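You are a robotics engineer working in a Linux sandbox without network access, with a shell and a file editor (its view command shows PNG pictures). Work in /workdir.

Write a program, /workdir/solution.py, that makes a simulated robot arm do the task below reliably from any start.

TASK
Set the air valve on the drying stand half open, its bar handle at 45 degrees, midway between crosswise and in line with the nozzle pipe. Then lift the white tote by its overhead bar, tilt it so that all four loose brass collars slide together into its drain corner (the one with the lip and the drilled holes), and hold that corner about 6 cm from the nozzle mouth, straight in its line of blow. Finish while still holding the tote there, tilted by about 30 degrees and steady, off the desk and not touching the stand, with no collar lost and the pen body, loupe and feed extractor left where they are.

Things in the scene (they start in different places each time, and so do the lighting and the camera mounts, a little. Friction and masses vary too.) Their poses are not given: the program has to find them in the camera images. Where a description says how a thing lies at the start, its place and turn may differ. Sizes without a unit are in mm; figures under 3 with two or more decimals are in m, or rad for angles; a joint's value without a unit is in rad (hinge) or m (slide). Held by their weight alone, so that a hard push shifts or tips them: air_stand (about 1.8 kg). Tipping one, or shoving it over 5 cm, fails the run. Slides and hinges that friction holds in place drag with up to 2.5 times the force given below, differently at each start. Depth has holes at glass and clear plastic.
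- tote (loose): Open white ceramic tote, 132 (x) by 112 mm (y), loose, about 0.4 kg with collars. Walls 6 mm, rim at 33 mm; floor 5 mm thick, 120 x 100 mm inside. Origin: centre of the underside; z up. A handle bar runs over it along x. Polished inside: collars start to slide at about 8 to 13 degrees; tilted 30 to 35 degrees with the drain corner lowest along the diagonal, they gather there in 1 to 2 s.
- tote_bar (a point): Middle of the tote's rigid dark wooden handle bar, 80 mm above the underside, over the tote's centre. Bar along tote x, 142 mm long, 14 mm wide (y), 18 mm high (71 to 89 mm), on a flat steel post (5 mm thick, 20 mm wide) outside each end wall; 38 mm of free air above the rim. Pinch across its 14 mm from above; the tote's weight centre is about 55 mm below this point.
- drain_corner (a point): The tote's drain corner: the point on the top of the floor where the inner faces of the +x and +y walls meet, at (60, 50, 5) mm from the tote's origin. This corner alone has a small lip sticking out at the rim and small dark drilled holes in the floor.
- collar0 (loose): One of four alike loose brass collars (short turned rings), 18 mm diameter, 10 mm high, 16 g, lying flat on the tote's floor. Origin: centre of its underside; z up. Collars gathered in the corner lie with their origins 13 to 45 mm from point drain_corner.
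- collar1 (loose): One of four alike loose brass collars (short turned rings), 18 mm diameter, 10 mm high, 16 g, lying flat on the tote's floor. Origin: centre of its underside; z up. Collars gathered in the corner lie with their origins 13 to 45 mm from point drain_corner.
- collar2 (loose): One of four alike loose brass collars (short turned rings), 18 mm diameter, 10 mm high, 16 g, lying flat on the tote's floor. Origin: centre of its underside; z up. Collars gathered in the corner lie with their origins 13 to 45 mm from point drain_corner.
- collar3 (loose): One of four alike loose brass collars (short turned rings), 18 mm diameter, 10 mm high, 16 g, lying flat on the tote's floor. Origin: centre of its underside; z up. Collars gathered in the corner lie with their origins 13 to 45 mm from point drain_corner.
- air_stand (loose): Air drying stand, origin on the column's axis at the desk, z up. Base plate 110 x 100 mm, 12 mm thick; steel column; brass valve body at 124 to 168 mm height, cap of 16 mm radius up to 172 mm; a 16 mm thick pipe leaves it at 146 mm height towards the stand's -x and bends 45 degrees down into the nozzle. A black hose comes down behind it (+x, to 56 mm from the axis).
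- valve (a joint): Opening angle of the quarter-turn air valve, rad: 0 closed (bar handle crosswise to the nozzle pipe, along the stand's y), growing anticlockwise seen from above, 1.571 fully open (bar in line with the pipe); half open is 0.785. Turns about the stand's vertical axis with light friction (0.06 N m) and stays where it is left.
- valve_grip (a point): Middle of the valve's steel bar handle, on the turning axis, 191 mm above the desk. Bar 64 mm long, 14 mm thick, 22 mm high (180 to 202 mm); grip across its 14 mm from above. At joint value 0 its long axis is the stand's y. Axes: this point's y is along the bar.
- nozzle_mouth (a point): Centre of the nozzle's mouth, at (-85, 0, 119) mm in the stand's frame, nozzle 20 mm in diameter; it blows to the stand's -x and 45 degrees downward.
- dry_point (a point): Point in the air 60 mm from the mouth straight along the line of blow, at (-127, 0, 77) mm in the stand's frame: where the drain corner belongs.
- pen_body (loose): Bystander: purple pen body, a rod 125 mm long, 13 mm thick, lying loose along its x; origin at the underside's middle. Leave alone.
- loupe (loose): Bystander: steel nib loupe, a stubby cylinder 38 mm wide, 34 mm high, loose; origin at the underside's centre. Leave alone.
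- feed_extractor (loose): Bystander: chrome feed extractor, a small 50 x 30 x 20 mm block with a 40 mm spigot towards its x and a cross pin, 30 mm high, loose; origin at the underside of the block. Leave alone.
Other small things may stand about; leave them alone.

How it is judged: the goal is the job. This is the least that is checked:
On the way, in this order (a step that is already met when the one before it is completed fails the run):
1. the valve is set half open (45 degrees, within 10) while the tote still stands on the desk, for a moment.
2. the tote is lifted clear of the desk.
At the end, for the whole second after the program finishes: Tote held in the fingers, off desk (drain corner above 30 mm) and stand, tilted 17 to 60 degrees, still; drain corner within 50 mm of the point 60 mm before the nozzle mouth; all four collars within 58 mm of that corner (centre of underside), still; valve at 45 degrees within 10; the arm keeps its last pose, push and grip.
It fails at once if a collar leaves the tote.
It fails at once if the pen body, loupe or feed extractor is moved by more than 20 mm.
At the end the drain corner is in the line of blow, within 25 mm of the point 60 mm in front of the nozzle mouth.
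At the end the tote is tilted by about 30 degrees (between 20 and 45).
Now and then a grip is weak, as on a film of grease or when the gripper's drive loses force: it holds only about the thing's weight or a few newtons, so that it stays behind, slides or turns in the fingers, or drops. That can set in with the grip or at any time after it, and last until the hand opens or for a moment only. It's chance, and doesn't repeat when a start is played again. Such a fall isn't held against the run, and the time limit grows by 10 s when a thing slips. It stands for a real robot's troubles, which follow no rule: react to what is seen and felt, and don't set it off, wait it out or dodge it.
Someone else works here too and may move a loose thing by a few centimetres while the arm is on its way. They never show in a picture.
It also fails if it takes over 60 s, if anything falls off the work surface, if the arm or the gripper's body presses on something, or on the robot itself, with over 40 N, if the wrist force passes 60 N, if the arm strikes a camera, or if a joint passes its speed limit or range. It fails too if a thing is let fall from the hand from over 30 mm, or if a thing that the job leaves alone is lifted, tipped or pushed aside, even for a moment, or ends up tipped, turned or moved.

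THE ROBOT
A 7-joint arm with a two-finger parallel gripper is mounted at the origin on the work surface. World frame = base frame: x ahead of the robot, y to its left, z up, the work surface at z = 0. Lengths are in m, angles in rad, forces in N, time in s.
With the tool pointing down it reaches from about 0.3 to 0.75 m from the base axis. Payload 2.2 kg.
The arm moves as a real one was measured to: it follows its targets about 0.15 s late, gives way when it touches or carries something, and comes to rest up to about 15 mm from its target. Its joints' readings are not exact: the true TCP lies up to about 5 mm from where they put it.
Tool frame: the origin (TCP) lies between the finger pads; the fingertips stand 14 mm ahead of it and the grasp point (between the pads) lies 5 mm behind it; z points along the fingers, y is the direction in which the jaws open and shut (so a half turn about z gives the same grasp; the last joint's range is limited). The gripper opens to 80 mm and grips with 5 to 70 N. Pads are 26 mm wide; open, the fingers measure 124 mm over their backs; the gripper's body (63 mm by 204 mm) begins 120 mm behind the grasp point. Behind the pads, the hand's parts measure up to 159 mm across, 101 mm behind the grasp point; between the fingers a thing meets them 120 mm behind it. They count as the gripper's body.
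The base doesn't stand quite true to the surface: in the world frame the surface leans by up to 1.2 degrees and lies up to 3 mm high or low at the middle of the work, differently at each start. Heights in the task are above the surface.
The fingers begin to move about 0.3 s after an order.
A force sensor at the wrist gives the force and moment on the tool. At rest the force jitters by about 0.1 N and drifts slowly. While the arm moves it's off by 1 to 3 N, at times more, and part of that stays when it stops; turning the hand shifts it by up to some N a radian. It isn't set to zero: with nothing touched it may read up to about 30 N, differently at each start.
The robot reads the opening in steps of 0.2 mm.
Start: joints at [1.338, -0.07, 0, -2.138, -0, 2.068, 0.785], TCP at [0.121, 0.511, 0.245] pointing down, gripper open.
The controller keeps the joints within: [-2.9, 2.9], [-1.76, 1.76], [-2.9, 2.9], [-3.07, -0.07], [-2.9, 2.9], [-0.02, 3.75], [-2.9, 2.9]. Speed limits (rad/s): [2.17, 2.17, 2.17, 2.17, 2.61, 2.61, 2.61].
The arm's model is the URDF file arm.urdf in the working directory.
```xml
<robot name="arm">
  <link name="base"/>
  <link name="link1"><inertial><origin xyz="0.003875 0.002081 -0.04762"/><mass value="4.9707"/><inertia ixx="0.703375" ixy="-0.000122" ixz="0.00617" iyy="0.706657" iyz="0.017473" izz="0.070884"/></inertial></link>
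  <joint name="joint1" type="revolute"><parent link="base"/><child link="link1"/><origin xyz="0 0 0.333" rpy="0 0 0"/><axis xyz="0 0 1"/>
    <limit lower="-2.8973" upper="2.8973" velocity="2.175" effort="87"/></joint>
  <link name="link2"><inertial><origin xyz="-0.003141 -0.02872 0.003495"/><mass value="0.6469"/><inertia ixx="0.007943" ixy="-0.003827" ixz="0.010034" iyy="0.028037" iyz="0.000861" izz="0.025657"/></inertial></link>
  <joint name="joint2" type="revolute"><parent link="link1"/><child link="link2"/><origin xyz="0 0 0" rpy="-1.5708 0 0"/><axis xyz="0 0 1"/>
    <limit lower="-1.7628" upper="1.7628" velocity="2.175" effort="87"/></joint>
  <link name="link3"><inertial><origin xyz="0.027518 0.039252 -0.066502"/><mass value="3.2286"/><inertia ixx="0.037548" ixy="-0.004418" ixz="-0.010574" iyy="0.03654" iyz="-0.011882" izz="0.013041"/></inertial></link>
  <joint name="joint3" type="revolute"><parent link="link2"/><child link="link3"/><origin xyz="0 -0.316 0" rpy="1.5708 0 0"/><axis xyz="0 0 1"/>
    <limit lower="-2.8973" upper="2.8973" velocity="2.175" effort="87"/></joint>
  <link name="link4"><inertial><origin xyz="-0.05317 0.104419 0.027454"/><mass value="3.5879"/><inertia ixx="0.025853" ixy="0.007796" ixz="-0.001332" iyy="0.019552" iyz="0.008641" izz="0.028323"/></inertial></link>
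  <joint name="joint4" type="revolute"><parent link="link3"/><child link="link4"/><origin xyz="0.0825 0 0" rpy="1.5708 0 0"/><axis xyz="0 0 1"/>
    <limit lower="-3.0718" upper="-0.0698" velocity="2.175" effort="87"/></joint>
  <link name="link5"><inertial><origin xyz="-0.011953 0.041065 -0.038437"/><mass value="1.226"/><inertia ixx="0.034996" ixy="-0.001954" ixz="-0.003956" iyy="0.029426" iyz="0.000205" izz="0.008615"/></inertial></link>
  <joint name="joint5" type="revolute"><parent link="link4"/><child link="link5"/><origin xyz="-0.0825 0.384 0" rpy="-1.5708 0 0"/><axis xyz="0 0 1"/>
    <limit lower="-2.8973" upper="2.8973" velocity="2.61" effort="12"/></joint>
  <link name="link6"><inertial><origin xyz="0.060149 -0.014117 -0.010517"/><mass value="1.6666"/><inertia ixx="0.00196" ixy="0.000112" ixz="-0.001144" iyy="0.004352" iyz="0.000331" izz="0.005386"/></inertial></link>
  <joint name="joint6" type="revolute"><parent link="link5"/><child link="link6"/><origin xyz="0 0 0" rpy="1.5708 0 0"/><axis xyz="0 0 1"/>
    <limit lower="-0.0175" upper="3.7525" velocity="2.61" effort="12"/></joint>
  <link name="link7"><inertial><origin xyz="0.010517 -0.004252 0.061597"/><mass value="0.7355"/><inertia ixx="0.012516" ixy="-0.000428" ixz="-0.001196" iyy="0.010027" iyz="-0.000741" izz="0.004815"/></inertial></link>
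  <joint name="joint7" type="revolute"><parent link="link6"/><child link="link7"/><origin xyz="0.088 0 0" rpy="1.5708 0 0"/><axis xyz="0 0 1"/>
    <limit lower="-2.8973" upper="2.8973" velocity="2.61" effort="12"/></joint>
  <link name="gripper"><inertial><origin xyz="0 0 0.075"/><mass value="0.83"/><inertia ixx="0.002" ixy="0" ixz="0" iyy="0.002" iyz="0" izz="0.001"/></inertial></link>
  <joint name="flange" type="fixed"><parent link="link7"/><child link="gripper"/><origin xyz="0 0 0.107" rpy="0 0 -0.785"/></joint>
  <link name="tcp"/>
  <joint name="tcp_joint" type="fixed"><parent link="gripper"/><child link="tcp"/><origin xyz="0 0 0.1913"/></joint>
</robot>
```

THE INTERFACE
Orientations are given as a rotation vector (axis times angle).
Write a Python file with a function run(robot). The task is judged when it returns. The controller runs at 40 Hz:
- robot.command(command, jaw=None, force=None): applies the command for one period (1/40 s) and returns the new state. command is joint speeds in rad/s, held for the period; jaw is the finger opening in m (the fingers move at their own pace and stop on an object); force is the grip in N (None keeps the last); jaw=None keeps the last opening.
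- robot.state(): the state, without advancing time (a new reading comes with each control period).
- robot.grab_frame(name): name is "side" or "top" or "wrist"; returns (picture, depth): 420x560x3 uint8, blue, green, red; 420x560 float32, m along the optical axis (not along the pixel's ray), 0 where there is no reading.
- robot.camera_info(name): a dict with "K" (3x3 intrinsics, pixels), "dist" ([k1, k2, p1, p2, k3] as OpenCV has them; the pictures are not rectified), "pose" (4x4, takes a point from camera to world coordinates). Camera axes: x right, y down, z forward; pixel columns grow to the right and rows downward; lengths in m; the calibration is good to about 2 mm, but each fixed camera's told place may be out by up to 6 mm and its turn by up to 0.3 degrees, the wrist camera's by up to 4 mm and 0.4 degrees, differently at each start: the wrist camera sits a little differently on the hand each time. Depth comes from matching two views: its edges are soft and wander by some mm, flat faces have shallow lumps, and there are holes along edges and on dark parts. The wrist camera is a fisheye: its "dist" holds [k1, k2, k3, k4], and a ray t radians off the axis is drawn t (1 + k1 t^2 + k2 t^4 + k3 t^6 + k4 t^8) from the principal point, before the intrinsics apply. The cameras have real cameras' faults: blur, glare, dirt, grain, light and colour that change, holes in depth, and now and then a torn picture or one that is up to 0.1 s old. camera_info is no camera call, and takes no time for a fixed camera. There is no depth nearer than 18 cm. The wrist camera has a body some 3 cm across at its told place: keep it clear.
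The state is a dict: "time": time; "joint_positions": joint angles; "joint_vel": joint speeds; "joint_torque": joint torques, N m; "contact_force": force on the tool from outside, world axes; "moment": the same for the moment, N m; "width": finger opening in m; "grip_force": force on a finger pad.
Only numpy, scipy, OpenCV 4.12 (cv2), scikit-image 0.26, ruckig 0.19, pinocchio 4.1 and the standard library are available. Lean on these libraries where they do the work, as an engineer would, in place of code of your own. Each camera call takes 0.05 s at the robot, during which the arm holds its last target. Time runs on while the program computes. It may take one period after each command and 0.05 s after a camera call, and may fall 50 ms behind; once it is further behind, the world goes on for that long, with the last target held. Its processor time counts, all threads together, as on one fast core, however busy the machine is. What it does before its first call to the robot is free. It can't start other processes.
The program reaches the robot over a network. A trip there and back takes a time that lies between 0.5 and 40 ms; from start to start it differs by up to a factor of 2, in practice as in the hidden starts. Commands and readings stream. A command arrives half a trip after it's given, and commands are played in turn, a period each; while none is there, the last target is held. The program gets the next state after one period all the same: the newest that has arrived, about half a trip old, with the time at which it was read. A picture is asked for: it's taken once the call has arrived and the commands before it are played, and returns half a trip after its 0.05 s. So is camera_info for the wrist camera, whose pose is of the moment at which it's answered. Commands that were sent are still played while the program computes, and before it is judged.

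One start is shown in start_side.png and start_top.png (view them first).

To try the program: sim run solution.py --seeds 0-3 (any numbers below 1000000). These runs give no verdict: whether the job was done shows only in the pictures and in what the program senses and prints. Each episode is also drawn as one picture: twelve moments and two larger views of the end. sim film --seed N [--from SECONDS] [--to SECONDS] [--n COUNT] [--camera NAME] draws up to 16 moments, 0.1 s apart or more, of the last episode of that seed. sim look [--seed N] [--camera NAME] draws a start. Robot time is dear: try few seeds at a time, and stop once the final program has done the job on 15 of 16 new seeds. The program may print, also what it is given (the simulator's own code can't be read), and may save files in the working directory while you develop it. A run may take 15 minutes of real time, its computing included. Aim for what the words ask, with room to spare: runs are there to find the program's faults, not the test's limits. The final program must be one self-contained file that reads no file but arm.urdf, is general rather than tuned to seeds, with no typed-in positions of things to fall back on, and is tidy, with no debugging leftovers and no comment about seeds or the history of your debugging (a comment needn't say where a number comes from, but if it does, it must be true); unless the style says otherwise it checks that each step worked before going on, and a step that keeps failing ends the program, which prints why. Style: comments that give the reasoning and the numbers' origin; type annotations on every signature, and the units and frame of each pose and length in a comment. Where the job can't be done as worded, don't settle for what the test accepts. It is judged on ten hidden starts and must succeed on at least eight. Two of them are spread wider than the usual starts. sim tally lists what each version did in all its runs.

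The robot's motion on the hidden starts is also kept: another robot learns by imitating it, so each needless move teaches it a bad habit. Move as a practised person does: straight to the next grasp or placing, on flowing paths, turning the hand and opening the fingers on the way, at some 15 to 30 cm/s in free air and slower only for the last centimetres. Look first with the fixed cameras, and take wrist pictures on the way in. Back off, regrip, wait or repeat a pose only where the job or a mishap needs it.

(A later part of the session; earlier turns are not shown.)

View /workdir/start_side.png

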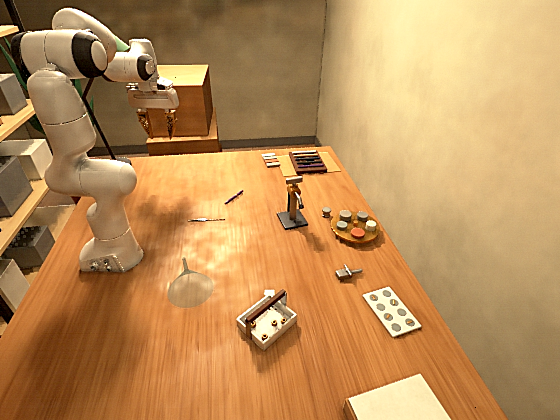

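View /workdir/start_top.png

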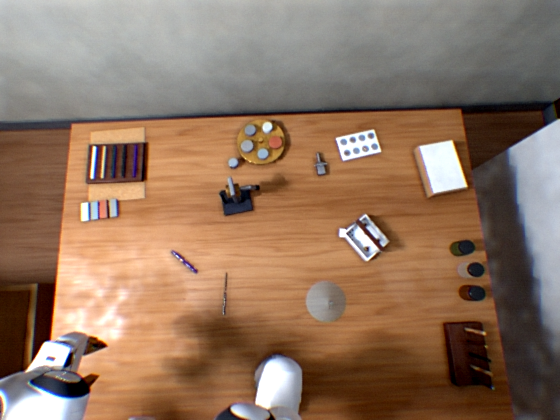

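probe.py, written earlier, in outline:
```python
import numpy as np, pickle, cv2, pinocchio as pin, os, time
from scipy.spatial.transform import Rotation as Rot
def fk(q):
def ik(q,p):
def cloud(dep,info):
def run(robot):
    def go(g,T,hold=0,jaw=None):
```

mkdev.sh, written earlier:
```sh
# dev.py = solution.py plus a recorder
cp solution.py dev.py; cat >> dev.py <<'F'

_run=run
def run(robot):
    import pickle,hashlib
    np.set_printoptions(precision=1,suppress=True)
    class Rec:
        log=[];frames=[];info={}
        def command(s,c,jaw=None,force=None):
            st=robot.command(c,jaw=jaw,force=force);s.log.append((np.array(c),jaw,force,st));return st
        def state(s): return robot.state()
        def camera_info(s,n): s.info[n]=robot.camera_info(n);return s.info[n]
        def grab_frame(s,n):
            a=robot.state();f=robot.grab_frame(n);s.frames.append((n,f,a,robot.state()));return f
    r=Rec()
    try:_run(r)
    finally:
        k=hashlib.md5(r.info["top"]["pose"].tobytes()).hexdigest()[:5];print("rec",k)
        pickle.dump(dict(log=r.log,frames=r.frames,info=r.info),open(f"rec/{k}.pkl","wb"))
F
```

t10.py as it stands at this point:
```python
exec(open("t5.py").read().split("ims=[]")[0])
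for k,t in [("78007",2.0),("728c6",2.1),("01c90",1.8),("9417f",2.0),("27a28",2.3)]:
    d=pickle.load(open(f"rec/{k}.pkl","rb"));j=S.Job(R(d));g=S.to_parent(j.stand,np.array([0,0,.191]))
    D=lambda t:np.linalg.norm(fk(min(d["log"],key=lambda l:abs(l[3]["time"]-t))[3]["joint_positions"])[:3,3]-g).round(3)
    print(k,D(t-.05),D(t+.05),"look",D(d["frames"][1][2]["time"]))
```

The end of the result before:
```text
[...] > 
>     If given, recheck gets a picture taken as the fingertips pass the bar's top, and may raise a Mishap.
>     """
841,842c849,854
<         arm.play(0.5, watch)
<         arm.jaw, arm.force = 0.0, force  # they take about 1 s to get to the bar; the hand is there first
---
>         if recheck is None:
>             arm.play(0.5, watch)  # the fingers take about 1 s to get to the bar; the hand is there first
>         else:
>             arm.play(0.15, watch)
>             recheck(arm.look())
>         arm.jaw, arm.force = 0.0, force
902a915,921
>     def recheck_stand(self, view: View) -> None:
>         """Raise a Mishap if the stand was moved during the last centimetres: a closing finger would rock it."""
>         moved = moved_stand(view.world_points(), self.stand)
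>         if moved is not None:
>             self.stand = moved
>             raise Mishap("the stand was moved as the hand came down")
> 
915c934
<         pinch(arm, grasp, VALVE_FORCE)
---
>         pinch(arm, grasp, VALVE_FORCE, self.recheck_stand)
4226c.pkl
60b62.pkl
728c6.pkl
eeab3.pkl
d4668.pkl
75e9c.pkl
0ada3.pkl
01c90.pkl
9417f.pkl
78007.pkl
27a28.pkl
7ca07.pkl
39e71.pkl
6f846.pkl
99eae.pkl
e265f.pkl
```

```bash
cd /workdir && cat > t13.py <<'EOF'
import pickle,numpy as np,solution as S,v_before_recheck as O,sys,time
from probe import fk
np.set_printoptions(precision=1,suppress=True,linewidth=200)
class R:
    def __init__(s,d): s.d=d;s.f=d["frames"][0][1]
    def camera_info(s,n): return s.d["info"][n]
    def grab_frame(s,n): return s.f
    def state(s): return s.d["log"][0][3]
for k in sys.argv[1:]:
    d=pickle.load(open(f"rec/{k}.pkl","rb"));r=R(d);j=S.Job(r);arm=j.arm
    def W(f):
        r.f=f[1];P=arm.camera.grab()[2];return S.View(S.to_parent(arm.mount,P),fk(.7*f[2]["joint_positions"]+.3*f[3]["joint_positions"]))
    out=[];det=None
    for f in d["frames"][1:]:
        if f[0]!="wrist":continue
        v=W(f);z=v.tool[2,3]
        if abs(v.tool[2,2])>.98 and z>.228: 
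            try:j.sight_valve(v.world_points())
            except S.Mishap:pass
        elif abs(v.tool[2,2])>.98 and z>.17 and det is None:
            P=v.world_points()
            det=[S.moved_stand(P,j.stand) is not None]+[sum(S.moved_stand(P,j.stand@S.frame_of((m*np.cos(a),m*np.sin(a),0))) is not None for a in np.arange(8)*np.pi/4) for m in(.018,.025,.035)]
        elif abs(v.tool[2,2])>.98 and z<.17 and f[2]["width"]>.03:
            try:j.sight_tote(v.world_points())
            except S.Mishap:pass
        elif f[2]["width"]<.03 and abs(v.tool[2,2])<.95:
            try:a=O.locate_held_tote(v.points,j.gripped)
            except O.Mishap: out.append("x");continue
            e=[np.linalg.norm((S.locate_held_tote(v.points,j.gripped@S.frame_of((o,0,0)))-a)[:3,3])*1e3 for o in(0,.03,-.03)]
            out.append(np.array(e))
    print(k,det,*out[:4])
EOF
python t13.py $(ls -t rec | head -14 | sed 's/.pkl//')
```

```text
4226c [True, 7, 7, 8] [0. 0. 0.] [0. 0. 0.] [0. 0. 0.] [0. 0. 0.]
60b62 [False, 6, 8, 8] [0.  0.  0.3] [0.  0.  0.3] [0.  1.2 1.2]
728c6 [False, 7, 7, 8] [0.  0.3 0.4] [0.1 0.1 0.2] [0.5 0.5 0.2]
eeab3 [False, 5, 7, 7] [0.  0.  1.3] [0. 0. 0.] [0. 0. 0.] [0.  0.  0.2]
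d4668 [False, 5, 7, 8] [0. 0. 0.] [0. 0. 0.] [0. 0. 0.] [0. 0. 0.]
75e9c [False, 6, 7, 7] [0. 0. 0.] [0. 0. 0.] [0.  0.  0.1]
0ada3 [False, 6, 6, 7] [0.  0.  0.4] [0. 0. 0.] [0. 0. 0.] [0. 0. 0.]
01c90 [False, 7, 7, 7] [0.  0.  0.2] [0.2 0.2 0. ] [0.2 0.2 0. ] [0.  0.  0.1]
9417f [False, 6, 7, 8] [0. 0. 0.] [0.  0.  1.3] [0. 0. 0.]
78007 [False, 4, 5, 6] [0. 0. 0.] [0. 0. 0.] [0. 0. 0.]
27a28 [False, 6, 7, 8] [0. 0. 0.] [0.  0.  0.6] [0. 0. 0.]
7ca07 [False, 7, 7, 7] [0. 0. 0.] [0.  0.  0.3] [0. 0. 0.]
39e71 [False, 4, 5, 6] [0. 0. 0.] [0. 0. 0.] [0. 0. 0.]
6f846 [False, 7, 8, 8] [0. 0. 0.] [0. 0. 0.] [0.  0.  0.4]
```

```bash
cd /workdir && sh mkdev.sh && sim run dev.py --seeds 105-105 2>&1 | tail -20; cat lg.py | head -20
```

```text
seed 105: ran (19.59 s, 0.09 s of it while the program computed)
  peaks (forces smoothed over 0.04 s; joint_speed as a share of its limit): {'wrist_N': 14.9, 'joint_speed': 0.42}; upsets: ['air_stand was moved 29 mm at 3.6 s']
  printed:
    setting the valve: the stand was moved as the hand came down
    Done, as far as the cameras tell: valve at 46 degrees, tote tilted by 32 degrees, drain corner 3 mm from the dry point.
    rec 4226c
seed 105 drawn, picture: /workdir/pics/film_53_105.png
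1 run
import sys,pickle,numpy as np,solution as S
from probe import fk
np.set_printoptions(precision=1,suppress=True,linewidth=170)
d=pickle.load(open(f"rec/{sys.argv[1]}.pkl","rb"));t0,t1,n=map(float,sys.argv[2:5])
print([round(f[2]["time"],2) for f in d["frames"]])
L=d["log"]
for i in range(1,len(L),int(n)):
    c,j,f,s=L[i]
    if t0<=s["time"]<=t1:
        p=S.pose_of(fk(s["joint_positions"]));pp=S.pose_of(fk(L[i-1][3]["joint_positions"]))
        print("%.2f"%s["time"],p[:3]*1000,np.degrees(p[3:]),"v%3.0f"%(np.linalg.norm((p-pp)[:3])/max(s["time"]-L[i-1][3]["time"],1e-3)*1000),"F",s["contact_force"],"M",s["moment"]*100,"w %.1f g %.0f j %s"%(s["width"]*1e3,s["grip_force"],j))
```

```bash
cd /workdir && python lg.py 4226c 2.2 9.5 4
```

View /workdir/pics/film_53_105.png

```text
[0.0, 2.78, 2.88, 3.64, 4.58, 5.33, 7.88, 11.55, 16.04, 17.23, 17.71, 18.18]
2.26 [536.8 319.3 271.3] [-1.4 -1.6 38.1] v280 F [4.  0.8 3.4] M [ 2.8  3.8 -0. ] w 79.9 g 0 j 0.08
2.36 [561.6 307.5 272.9] [-1.5 -1.6 36. ] v271 F [4.3 0.1 3.3] M [2.9 1.4 1.6] w 79.9 g 0 j 0.08
2.46 [584.7 297.  274. ] [-1.5 -1.6 34.1] v240 F [ 3.5 -0.2  4. ] M [-0.4 -5.4  2.3] w 79.9 g 0 j 0.08
2.56 [603.2 289.2 274.2] [-1.4 -1.4 32.6] v172 F [ 4.4 -0.1  3. ] M [ -4.6 -10.4   0.5] w 79.9 g 0 j 0.08
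2.66 [614.6 285.9 273.5] [-1.2 -1.1 31.7] v 88 F [ 3.6 -0.3  3.5] M [ -2.8 -14.2   0.6] w 79.9 g 0 j 0.08
2.76 [619.  287.  271.6] [-0.9 -0.7 31.4] v 43 F [ 3.5 -0.2  4.5] M [ 1.6 -9.5  1.2] w 79.9 g 0 j 0.08
3.04 [616.5 291.2 253.1] [-0.6  0.8 31.2] v 33 F [3.1 0.2 2.4] M [ 9.4 -6.7 -0.3] w 79.9 g 0 j 0.08
3.14 [616.8 290.6 252.6] [-0.6  0.8 31.1] v  6 F [3.3 0.4 3.7] M [  9.1 -13.    0.9] w 79.9 g 0 j 0.08
3.24 [616.8 290.5 252.1] [-0.5  0.9 31. ] v  9 F [3.1 0.2 3.6] M [ 5.2 -4.2  1.3] w 79.9 g 0 j 0.08
3.34 [616.3 290.5 249.3] [-0.3  1.1 31. ] v 44 F [3.4 0.5 4.5] M [ 9.4 -7.4  2.3] w 79.9 g 0 j 0.08
3.44 [615.7 290.4 241.8] [-0.2  1.6 31. ] v 94 F [2.7 1.  4.1] M [ 6.  -3.6  2.5] w 79.9 g 0 j 0.08
3.54 [617.4 291.1 230.1] [-0.1  1.8 31.2] v129 F [2.7 1.2 4.1] M [ 7.5 -9.1  1.8] w 79.9 g 0 j 0.08
3.64 [620.4 291.7 217.3] [ 0.   1.9 31.8] v130 F [3.8 1.2 2.6] M [  8.6 -10.6   3.1] w 79.9 g 0 j 0.08
3.83 [625.7 292.6 199.8] [ 0.2  1.9 32.9] v 51 F [3.4 0.5 2. ] M [  7.3 -13.2   3.6] w 79.9 g 0 j 0.08
3.93 [626.8 293.1 198.8] [ 0.2  1.7 33.2] v 18 F [2.8 0.2 3.2] M [ 1.9 -1.5  2.1] w 79.9 g 0 j 0.08
4.03 [628.7 294.5 200.6] [ 0.3  1.3 33.7] v 34 F [3.  0.6 2.6] M [ 6.4 -7.5  1.7] w 79.9 g 0 j 0.08
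4.13 [631.9 296.4 206.2] [ 0.2  0.7 34. ] v 93 F [3.  0.3 2.1] M [ 2.9 -0.4  1.9] w 79.9 g 0 j 0.08
4.23 [636.8 298.8 218.1] [ 0.1 -0.5 34.1] v147 F [3.2 1.1 2.5] M [ 5.9 -8.   0.9] w 79.9 g 0 j 0.08
4.33 [638.4 299.7 232.8] [ 0.  -1.1 34.2] v144 F [3.4 0.8 4.4] M [ 2.9 -3.8  1.8] w 79.9 g 0 j 0.08
4.43 [637.6 299.9 243.8] [ 0.1 -1.2 34.3] v 85 F [2.9 0.  4.5] M [-1.3  1.   0.4] w 79.9 g 0 j 0.08
4.53 [636.2 301.1 247.7] [ 0.2 -1.1 34.7] v 31 F [3.9 0.1 3.6] M [-0.7 -3.3 -0.2] w 79.9 g 0 j 0.08
4.73 [633.4 304.3 247.3] [ 0.4 -0.5 35.6] v 14 F [3.1 0.6 3.3] M [ 5.5 -0.9  0.6] w 79.9 g 0 j 0.08
4.83 [633.7 304.5 246.3] [ 0.5 -0.4 35.8] v 10 F [3.  0.7 3.2] M [ 4.6 -5.8 -0.3] w 79.9 g 0 j 0.08
4.93 [634.  304.1 245.4] [ 0.5 -0.2 35.9] v 11 F [2.8 0.5 3.5] M [ 2.3 -3.8  1. ] w 79.9 g 0 j 0.08
5.03 [634.7 304.3 243.1] [ 0.5  0.  35.9] v 37 F [3.  0.8 4.1] M [ 4.5 -6.3  1.2] w 79.9 g 0 j 0.08
5.13 [635.4 304.7 236.7] [ 0.6  0.4 35.9] v 82 F [3.2 1.3 3.5] M [ 3.8 -6.4  0.1] w 79.9 g 0 j 0.08
5.23 [636.  305.4 226.4] [ 0.7  1.1 36. ] v113 F [3.5 0.9 3.4] M [ 4.6 -8.9  0.9] w 79.9 g 0 j 0.08
5.33 [637.3 306.5 214.9] [ 0.8  1.7 36. ] v115 F [3.  0.4 2.6] M [ 5.1 -9.5  0.4] w 79.9 g 0 j 0.08
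5.53 [643.2 310.1 198.5] [ 0.8  2.1 35.7] v 50 F [3.3 0.4 2.2] M [ 10.3 -15.7   0.8] w 79.9 g 0 j 0.0
5.63 [645.4 311.2 197.7] [ 0.8  1.9 35.5] v 26 F [3.4 0.9 2.6] M [  6.7 -13.1   2.2] w 79.9 g 0 j 0.0
5.73 [647.6 312.5 199.2] [ 0.7  1.5 35.1] v 29 F [3.1 0.8 3. ] M [ 5.3 -9.8  1.1] w 79.9 g 0 j 0.0
5.83 [649.5 313.8 200.5] [ 0.6  1.1 34.7] v 24 F [2.9 0.5 3.1] M [  5.6 -10.1   0.1] w 77.2 g 0 j 0.0
5.93 [651.1 314.9 200.9] [ 0.6  0.8 34.2] v 18 F [2.8 0.6 3.1] M [ 4.4 -8.5  1. ] w 68.3 g 0 j 0.0
6.03 [652.3 315.7 201. ] [ 0.6  0.5 33.9] v 13 F [2.7 0.6 3. ] M [ 3.5 -7.8  2.9] w 58.5 g 0 j 0.0
6.13 [653.1 316.3 200.5] [ 0.5  0.4 33.7] v 10 F [3.2 0.5 3.3] M [ 4.6 -7.3  0.4] w 48.4 g 0 j 0.0
6.23 [653.5 316.6 199.9] [ 0.5  0.3 33.5] v  8 F [3.1 0.7 3.1] M [ 3.3 -7.4  1. ] w 38.6 g 0 j 0.0
6.33 [653.5 316.6 199.2] [ 0.5  0.3 33.5] v  7 F [3.1 0.5 3. ] M [ 4.2 -6.5  0.9] w 28.5 g 0 j 0.0
6.43 [653.4 316.5 198.5] [ 0.5  0.3 33.5] v  8 F [3.2 0.8 3.1] M [ 3.1 -5.1  2.3] w 18.5 g 0 j 0.0
6.53 [652.9 317.2 198.3] [ 0.4  0.4 33.6] v  5 F [2.1 0.9 4.7] M [12.  22.   1.2] w 11.8 g 40 j 0.0
6.63 [652.9 317.2 198.2] [ 0.4  0.4 33.7] v  0 F [2.2 0.6 5.2] M [10.4 21.2  0.7] w 11.8 g 40 j 0.0
6.73 [652.9 317.2 198.2] [ 0.4  0.4 33.7] v  0 F [2.4 0.6 5. ] M [ 6.  18.5  0.6] w 11.8 g 40 j 0.0
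6.83 [652.8 317.2 198.1] [ 0.4  0.4 33.7] v  2 F [1.9 0.  8.5] M [-4.  38.9 -2.1] w 11.8 g 40 j 0.0
6.93 [652.8 317.3 197.8] [ 0.2  0.4 34.2] v  2 F [ 0.6 -0.8 13.7] M [-30.1  77.3 -11.6] w 11.8 g 40 j 0.0
7.03 [652.7 317.4 197.7] [-0.   0.4 37.1] v  2 F [-0.2 -0.2 17.1] M [-43.2 104.5 -12.9] w 11.8 g 40 j 0.0
7.13 [652.6 317.5 197.6] [-0.   0.4 41.9] v  2 F [-0.7 -0.9 17.9] M [-31.2 109.4 -13.3] w 11.8 g 40 j 0.0
7.23 [652.4 317.6 197.6] [ 0.1  0.3 47.7] v  2 F [-0.4  0.3 17.5] M [-18.   98.6 -12.9] w 11.8 g 40 j 0.0
7.33 [652.2 317.7 197.6] [ 0.3  0.  53.9] v  3 F [ 0.5  0.4 17.2] M [ -7.6  80.  -14. ] w 11.8 g 40 j 0.0
7.43 [651.9 317.8 197.5] [ 0.3 -0.3 60.1] v  3 F [ 1.2  0.7 17.4] M [ -0.9  59.4 -13.6] w 11.8 g 40 j 0.0
7.53 [651.7 317.9 197.5] [ 0.2 -0.4 65.1] v  2 F [ 1.1  1.3 17. ] M [ -0.5  48.8 -10.8] w 11.8 g 40 j 0.0
7.63 [651.6 318.  197.5] [ 0.1 -0.5 68.5] v  1 F [ 1.5  1.2 16.5] M [ -2.5  44.1 -11.2] w 11.8 g 40 j 0.0
7.73 [651.5 318.  197.5] [ 0.1 -0.6 70.6] v  1 F [ 1.8  1.  16.4] M [ -6.5  36.2 -12.7] w 11.8 g 40 j 0.0
7.83 [651.4 318.  197.5] [ 0.  -0.6 72.1] v  0 F [ 1.3  1.  16.6] M [ -4.7  34.2 -12.7] w 11.8 g 40 j 0.0
8.03 [651.4 318.  197.5] [-0.  -0.7 73. ] v  0 F [ 1.8  0.9 16.5] M [ -1.7  28.4 -13.4] w 11.8 g 40 j 0.08
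8.12 [651.4 318.  197.5] [-0.  -0.7 73.1] v  0 F [ 1.6  0.8 16.6] M [ -5.4  29.4 -13.7] w 11.8 g 40 j 0.08
8.22 [651.4 318.1 197.6] [-0.  -0.7 73.1] v  2 F [ 2.3  1.3 13.5] M [  4.7   9.7 -12.8] w 11.8 g 40 j 0.08
8.32 [651.4 318.1 197.8] [-0.1 -0.7 73.1] v  2 F [3.1 1.8 8.7] M [ 24.1 -27.5  -9. ] w 12.1 g 25 j 0.08
8.43 [651.1 317.9 197.5] [-0.  -0.7 73.1] v 17 F [2.2 1.  3.2] M [ 1.1 -3.5 -1.6] w 18.9 g 0 j 0.08
8.53 [650.9 317.8 197.5] [-0.  -0.7 73.1] v 12 F [2.2 1.4 2.3] M [ 6.  -3.5 -3. ] w 28.4 g 0 j 0.08
8.62 [652.7 318.7 202.7] [-0.4 -1.  73.1] v 91 F [2.2 1.5 2.3] M [ 2.   0.3 -3.6] w 38.4 g 0 j 0.08
8.72 [655.1 319.8 216.4] [-0.9 -1.5 73.1] v164 F [1.6 0.4 2.3] M [ 4.8 -2.6 -1.6] w 48.3 g 0 j 0.08
8.82 [654.8 319.5 234.3] [-1.1 -1.7 73.1] v178 F [2.9 1.7 4.6] M [ 5.8 -2.6 -0.8] w 58.3 g 0 j 0.08
8.93 [652.9 315.7 248.3] [-1.1 -1.6 72.8] v127 F [2.2 2.6 4.1] M [14.9  6.7 -1.1] w 68.3 g 0 j 0.08
9.03 [651.9 304.7 254. ] [-1.  -1.3 71.7] v144 F [2.7 3.3 3.3] M [24.6 -3.5  0.5] w 77.5 g 0 j 0.08
9.12 [648.2 283.9 252.4] [-0.6 -0.4 69.8] v252 F [2.7 2.1 2.8] M [ 20.1 -11.8  -0.2] w 79.8 g 0 j 0.08
9.22 [640.4 255.8 250.3] [ 0.2  0.8 67.1] v307 F [2.8 1.1 1.6] M [11.4 -7.6 -2.8] w 79.9 g 0 j 0.08
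9.32 [631.4 226.4 251.3] [ 0.5  1.4 64.2] v308 F [3.3 1.  2.9] M [  6.  -12.9  -2.8] w 79.9 g 0 j 0.08
9.43 [620.5 198.1 253.4] [ 0.6  1.6 61.2] v301 F [5.  2.3 3. ] M [  5.8 -10.3  -1.8] w 79.9 g 0 j 0.08
```

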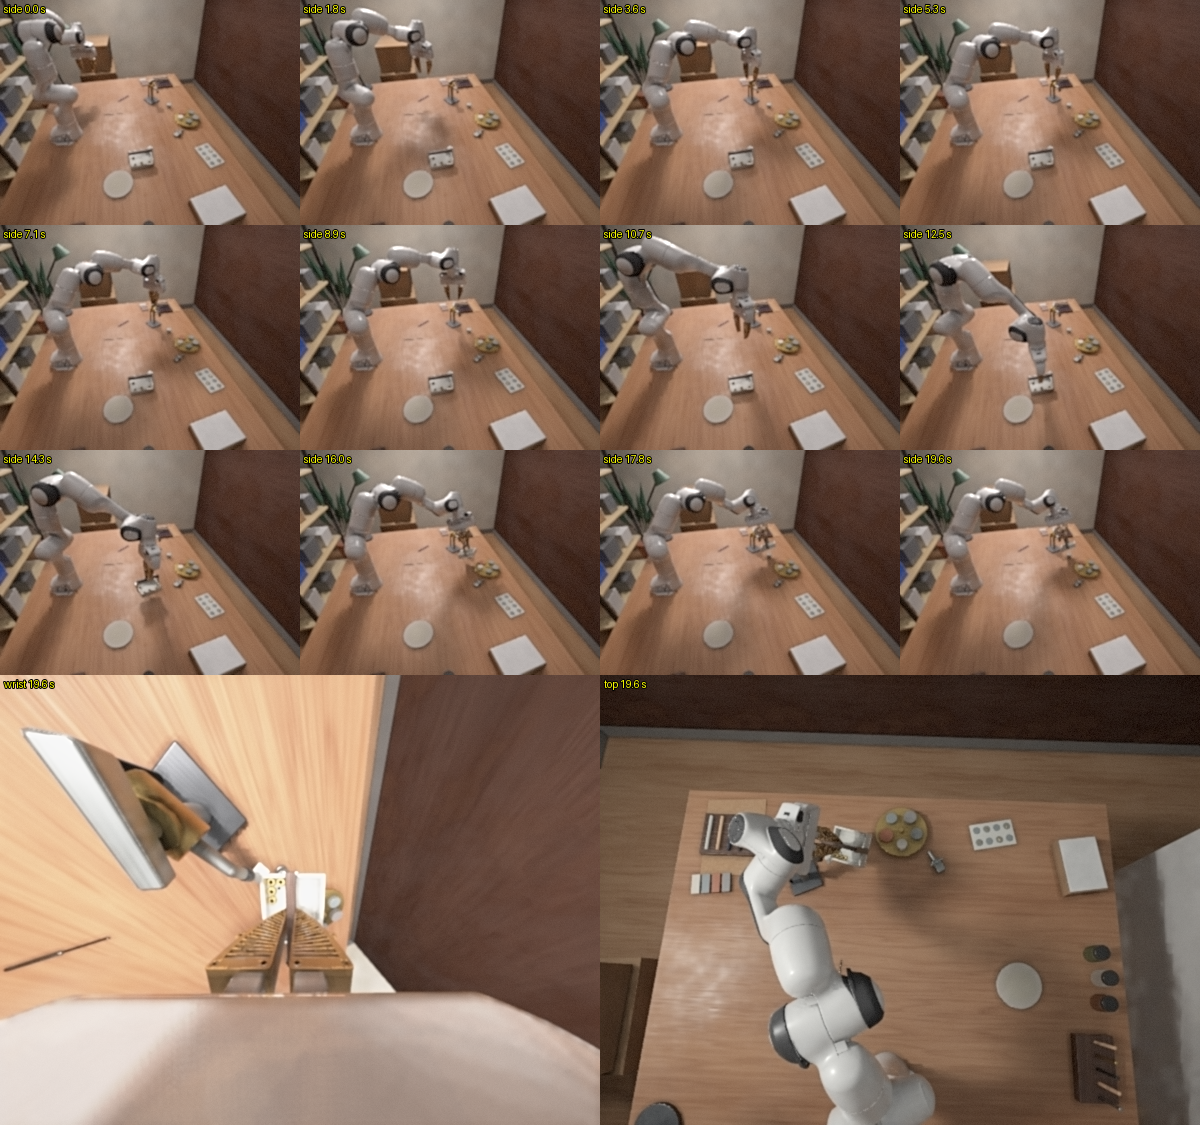

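```bash
cd /workdir && awk 'length>120' solution.py | wc -l; md5sum solution.py; sim run solution.py --seeds 200-203 2>&1 | tail -30; cat ends.py; python ends.py 200 203
```

```text
0
0f2a73d79094b2ad5660c0a12ed06095  solution.py
seed 200: ran (14.88 s, 0.05 s of it while the program computed)
  peaks (forces smoothed over 0.04 s; joint_speed as a share of its limit): {'wrist_N': 13.33, 'joint_speed': 0.41}
  printed:
    Done, as far as the cameras tell: valve at 45 degrees, tote tilted by 32 degrees, drain corner 1 mm from the dry point.
seed 201: ran (15.59 s, 0.06 s of it while the program computed)
  peaks (forces smoothed over 0.04 s; joint_speed as a share of its limit): {'wrist_N': 11.93, 'joint_speed': 0.42}
  printed:
    Done, as far as the cameras tell: valve at 46 degrees, tote tilted by 32 degrees, drain corner 3 mm from the dry point.
seed 202: ran (15.67 s)
  peaks (forces smoothed over 0.04 s; joint_speed as a share of its limit): {'wrist_N': 12.53, 'joint_speed': 0.43}
  printed:
    Done, as far as the cameras tell: valve at 46 degrees, tote tilted by 32 degrees, drain corner 2 mm from the dry point.
seed 203: ran (16.67 s, 0.05 s of it while the program computed)
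  peaks (forces smoothed over 0.04 s; joint_speed as a share of its limit): {'wrist_N': 15.32, 'joint_speed': 0.42}; upsets: ['air_stand was moved 23 mm at 3.8 s']
  printed:
    the stand has been moved
    Done, as far as the cameras tell: valve at 43 degrees, tote tilted by 32 degrees, drain corner 8 mm from the dry point.
seed 200 drawn, picture: /workdir/pics/film_57_200.png
seed 201 drawn, picture: /workdir/pics/film_57_201.png
seed 202 drawn, picture: /workdir/pics/film_57_202.png
seed 203 drawn, picture: /workdir/pics/film_57_203.png
4 run
import sys,glob,os,cv2,numpy as np
a=[]
for s in range(int(sys.argv[1]),int(sys.argv[2])+1):
    im=cv2.imread(max(glob.glob(f"pics/film_*_{s}.png"),key=os.path.getmtime))[675:,:600]
    c=cv2.resize(im[150:270,200:340],None,fx=3.4,fy=3.4,interpolation=cv2.INTER_CUBIC);w=cv2.resize(im,(476,357));cv2.putText(w,str(s),(5,50),0,1,(0,255,0),2);a.append(np.vstack([w,c]))
a+=[a[0]*0]*(-len(a)%4)
cv2.imwrite("pics/a.png",np.vstack([np.hstack(a[i:i+4]) for i in range(0,len(a),4)]))
```

View /workdir/pics/a.png

```bash
cd /workdir && sim run dev.py --seeds 203-203 2>&1 | tail; k=$(ls -t rec | head -1 | sed 's/.pkl//'); python lg.py $k 2.4 7.5 4
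```

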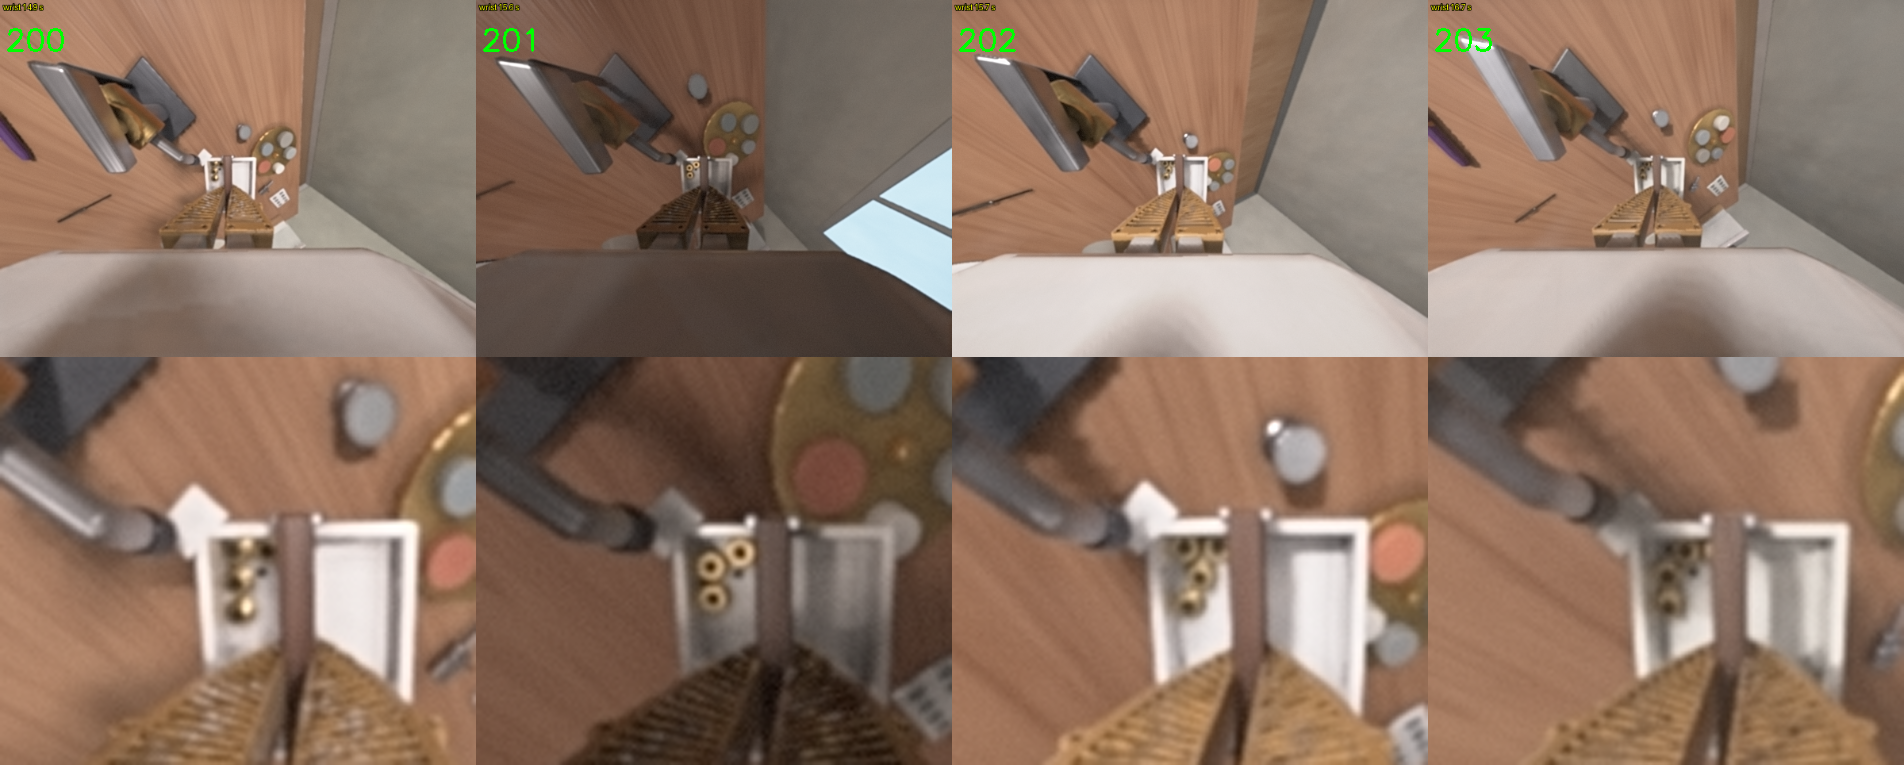

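```text
seed 203: ran (16.68 s, 0.13 s of it while the program computed)
  peaks (forces smoothed over 0.04 s; joint_speed as a share of its limit): {'wrist_N': 15.53, 'joint_speed': 0.42}; upsets: ['air_stand was moved 23 mm at 3.8 s']
  printed:
    the stand has been moved
    Done, as far as the cameras tell: valve at 44 degrees, tote tilted by 32 degrees, drain corner 6 mm from the dry point.
    rec f8653
seed 203 drawn, picture: /workdir/pics/film_58_203.png
1 run
[0.0, 2.78, 2.87, 3.67, 6.21, 8.72, 11.97, 12.76, 13.94, 14.8, 15.23]
2.43 [571.8 264.4 269.9] [-1.5 -2.2 25.4] v250 F [-3.4  6.9  3.1] M [-17.9  -4.8  -0. ] w 79.9 g 0 j 0.08
2.53 [590.5 254.6 270.1] [-1.6 -2.1 23.2] v183 F [-2.9  5.7  3. ] M [-20.9 -11.    1.7] w 79.9 g 0 j 0.08
2.63 [602.5 249.8 269.5] [-1.6 -1.8 21.7] v 96 F [-2.9  6.1  2.5] M [-18.6 -13.4   1.6] w 79.9 g 0 j 0.08
2.73 [607.3 250.  267.7] [-1.5 -1.5 20.9] v 40 F [-3.1  6.7  2.7] M [-14.5 -11.4   2.8] w 79.9 g 0 j 0.08
3.00 [604.8 254.3 250. ] [-1.4  0.1 20.3] v 53 F [-3.6  7.1  1.1] M [-4.  -1.1  3.6] w 79.9 g 0 j 0.08
3.10 [604.9 253.6 248.1] [-1.4  0.2 20.2] v  8 F [-3.7  7.4  2.1] M [-7.3 -4.6  4.8] w 79.9 g 0 j 0.08
3.20 [605.  253.3 247.9] [-1.2  0.3 20. ] v  6 F [-3.6  7.2  2.5] M [-8.4 -6.3  3. ] w 79.9 g 0 j 0.08
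3.30 [604.7 252.8 245.8] [-1.1  0.5 19.5] v 35 F [-3.6  7.7  2.9] M [-3.4 -7.6  5.2] w 79.9 g 0 j 0.08
3.40 [605.  251.1 239.5] [-1.1  0.8 18.5] v 85 F [-3.5  7.2  3.4] M [-9.3 -3.2  5.7] w 79.9 g 0 j 0.08
3.50 [608.1 249.4 228.8] [-1.1  1.  17. ] v125 F [-3.7  6.5  3.1] M [-5.9 -7.3  5.5] w 79.9 g 0 j 0.08
3.60 [612.4 247.8 216.6] [-1.2  1.  15.3] v131 F [-3.8  7.6  1.9] M [-6.7 -7.7  4.5] w 79.9 g 0 j 0.08
3.78 [619.9 245.7 197.6] [-1.2  0.8 12.3] v102 F [-2.4  7.2  1.5] M [ -8.2 -13.4   5.6] w 79.9 g 0 j 0.0
3.88 [621.9 245.5 192.9] [-1.2  0.7 11.4] v 28 F [-3.4  7.1  1.6] M [ -7.8 -10.4   5. ] w 79.9 g 0 j 0.0
3.98 [623.1 246.2 192.9] [-1.2  0.5 10.9] v 21 F [-3.   7.2  2.1] M [ -6.  -10.7   6.3] w 79.9 g 0 j 0.0
4.08 [624.5 247.5 193.4] [-1.1  0.1 10.5] v 19 F [-3.1  7.5  2.4] M [-5.2 -6.4  6.8] w 79.9 g 0 j 0.0
4.18 [625.7 248.6 193.8] [-1.  -0.1 10.3] v 15 F [-3.7  7.3  2.4] M [-7.  -7.   6.4] w 74.6 g 0 j 0.0
4.28 [626.6 249.2 194.1] [-0.9 -0.3 10.3] v  9 F [-3.5  7.3  2.3] M [-7.7 -5.4  6.2] w 65.0 g 0 j 0.0
4.38 [627.2 249.4 194.3] [-0.8 -0.4 10.2] v  5 F [-3.4  7.6  2.4] M [14.9  2.5  7.5] w 55.2 g 1 j 0.0
4.48 [626.6 253.5 194.2] [-0.3 -0.5 10.2] v 42 F [-3.  10.9  0.3] M [97.3 -6.4  5.4] w 45.2 g 2 j 0.0
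4.58 [625.9 257.  194.3] [ 0.  -0.6 10.3] v 29 F [-4.2 12.4  2.3] M [127.3  10.9   6.5] w 35.3 g 2 j 0.0
4.68 [625.7 259.2 194.6] [ 0.3 -0.7 10.3] v 18 F [-4.3 13.7  4.8] M [159.2  23.1   6.6] w 25.3 g 3 j 0.0
4.78 [626.3 258.9 195. ] [ 0.3 -0.8 10.2] v 14 F [-4.2 12.7  5.4] M [154.8  13.3   5.4] w 15.2 g 3 j 0.0
4.88 [626.8 256.5 194.4] [ 0.3 -0.7 10. ] v 31 F [-3.7 10.9  2.7] M [82.3 -1.4  2.7] w 11.9 g 40 j 0.0
4.98 [627.5 254.5 194.4] [ 0.3 -0.7  9.8] v 12 F [-5.8 11.2  4.8] M [81.7 67.5 -0.2] w 11.9 g 40 j 0.0
5.08 [627.5 254.4 194.3] [ 0.3 -0.7  9.8] v  2 F [-4.6 11.5  4.4] M [84.3 32.5  1.9] w 11.9 g 40 j 0.0
5.18 [627.4 254.5 194.1] [ 0.3 -0.7 10. ] v  5 F [-3.8 11.7  6.5] M [98.8  2.7 -6.7] w 11.9 g 40 j 0.0
5.28 [627.  254.9 193.7] [ 0.4 -0.6 11.7] v  2 F [-4.9 11.5 12.1] M [90.8 42.8 -9.9] w 11.9 g 40 j 0.0
5.38 [626.9 255.4 193.6] [ 0.7 -0.7 15.5] v  5 F [-4.8 11.9 13.8] M [ 86.6  36.3 -10.2] w 11.9 g 40 j 0.0
5.48 [626.7 256.  193.6] [ 0.9 -0.7 20.8] v  7 F [-4.  12.1 13.2] M [103.   32.2 -11.5] w 11.9 g 40 j 0.0
5.58 [626.5 256.6 193.6] [ 1.1 -0.8 26.8] v  7 F [-6.3 12.1 13.1] M [106.7  50.6 -14.2] w 11.9 g 40 j 0.0
5.68 [626.1 257.4 193.6] [ 1.2 -1.  33. ] v  9 F [-7.1 12.3 12.6] M [100.1  81.8 -13.5] w 11.9 g 40 j 0.0
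5.78 [626.  257.5 193.5] [ 1.1 -1.1 39.2] v  2 F [-9.7 10.1 15. ] M [ 37.4 168.9 -11.9] w 11.9 g 40 j 0.0
5.88 [626.2 256.9 193.5] [ 1.1 -1.2 44.2] v  9 F [-9.6  9.7 16. ] M [ 36.6 179.9 -11.2] w 11.9 g 40 j 0.0
5.98 [626.3 256.1 193.4] [ 1.  -1.2 47.3] v  8 F [-8.6 11.  15.4] M [ 70.8 122.8 -13.6] w 11.9 g 40 j 0.0
6.08 [626.  255.8 193.4] [ 1.  -1.3 49.3] v  3 F [-4.8 12.6 14.2] M [121.2  37.  -16.8] w 11.9 g 40 j 0.0
6.18 [625.8 255.6 193.5] [ 1.  -1.3 50.6] v  3 F [-4.1 12.8 13.7] M [137.3   8.5 -16.3] w 11.9 g 40 j 0.0
6.37 [625.7 255.6 193.5] [ 1.  -1.3 51.5] v  1 F [-4.  13.  13.7] M [137.9   1.6 -18.3] w 11.9 g 40 j 0.08
6.47 [625.7 255.6 193.6] [ 1.  -1.3 51.5] v  1 F [-3.9 12.8 13.2] M [134.6   2.7 -15.7] w 11.9 g 40 j 0.08
6.57 [625.8 255.4 193.8] [ 0.9 -1.3 51.5] v  6 F [-3.9 11.9  9.2] M [108.3   2.4 -15.9] w 11.9 g 40 j 0.08
6.67 [626.1 254.8 194.3] [ 0.9 -1.4 51.4] v  8 F [-5.3 10.7  3.5] M [96.7 39.7 -3.8] w 13.7 g 4 j 0.08
6.77 [626.1 252.4 193.4] [ 0.9 -1.2 51.3] v 42 F [-3.8  7.1  1.6] M [-22.4  -0.3  -4.1] w 22.0 g 0 j 0.08
6.87 [627.9 248.6 194.8] [ 0.8 -1.3 51. ] v 51 F [-4.   6.1  0.5] M [-29.8  -4.   -4.4] w 31.8 g 0 j 0.08
6.97 [629.2 247.2 203.2] [ 0.6 -1.6 50.9] v118 F [-4.1  6.4  0.9] M [-28.7  -5.5  -5.6] w 41.7 g 0 j 0.08
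7.07 [629.  247.2 219.6] [ 0.4 -1.9 50.9] v184 F [-3.3  6.5  1.8] M [-27.4  -7.4  -5.3] w 51.7 g 0 j 0.08
7.17 [627.7 246.2 237.5] [ 0.3 -2.  50.9] v166 F [-3.4  7.6  3.3] M [-12.3  -2.2  -3.6] w 61.8 g 0 j 0.08
7.27 [626.1 240.1 248.7] [ 0.2 -1.9 50.5] v123 F [-4.2  8.2  3. ] M [-1.9  5.7 -2.8] w 71.8 g 0 j 0.08
7.37 [626.8 224.6 251.6] [ 0.2 -1.5 49.2] v195 F [-3.8  9.3  2.5] M [ 0.4 -3.  -2.1] w 78.7 g 0 j 0.08
7.47 [627.  198.8 248.6] [ 0.2 -0.7 46.9] v292 F [-3.5  8.7  1. ] M [ -6.7 -10.3  -3. ] w 79.9 g 0 j 0.08
```

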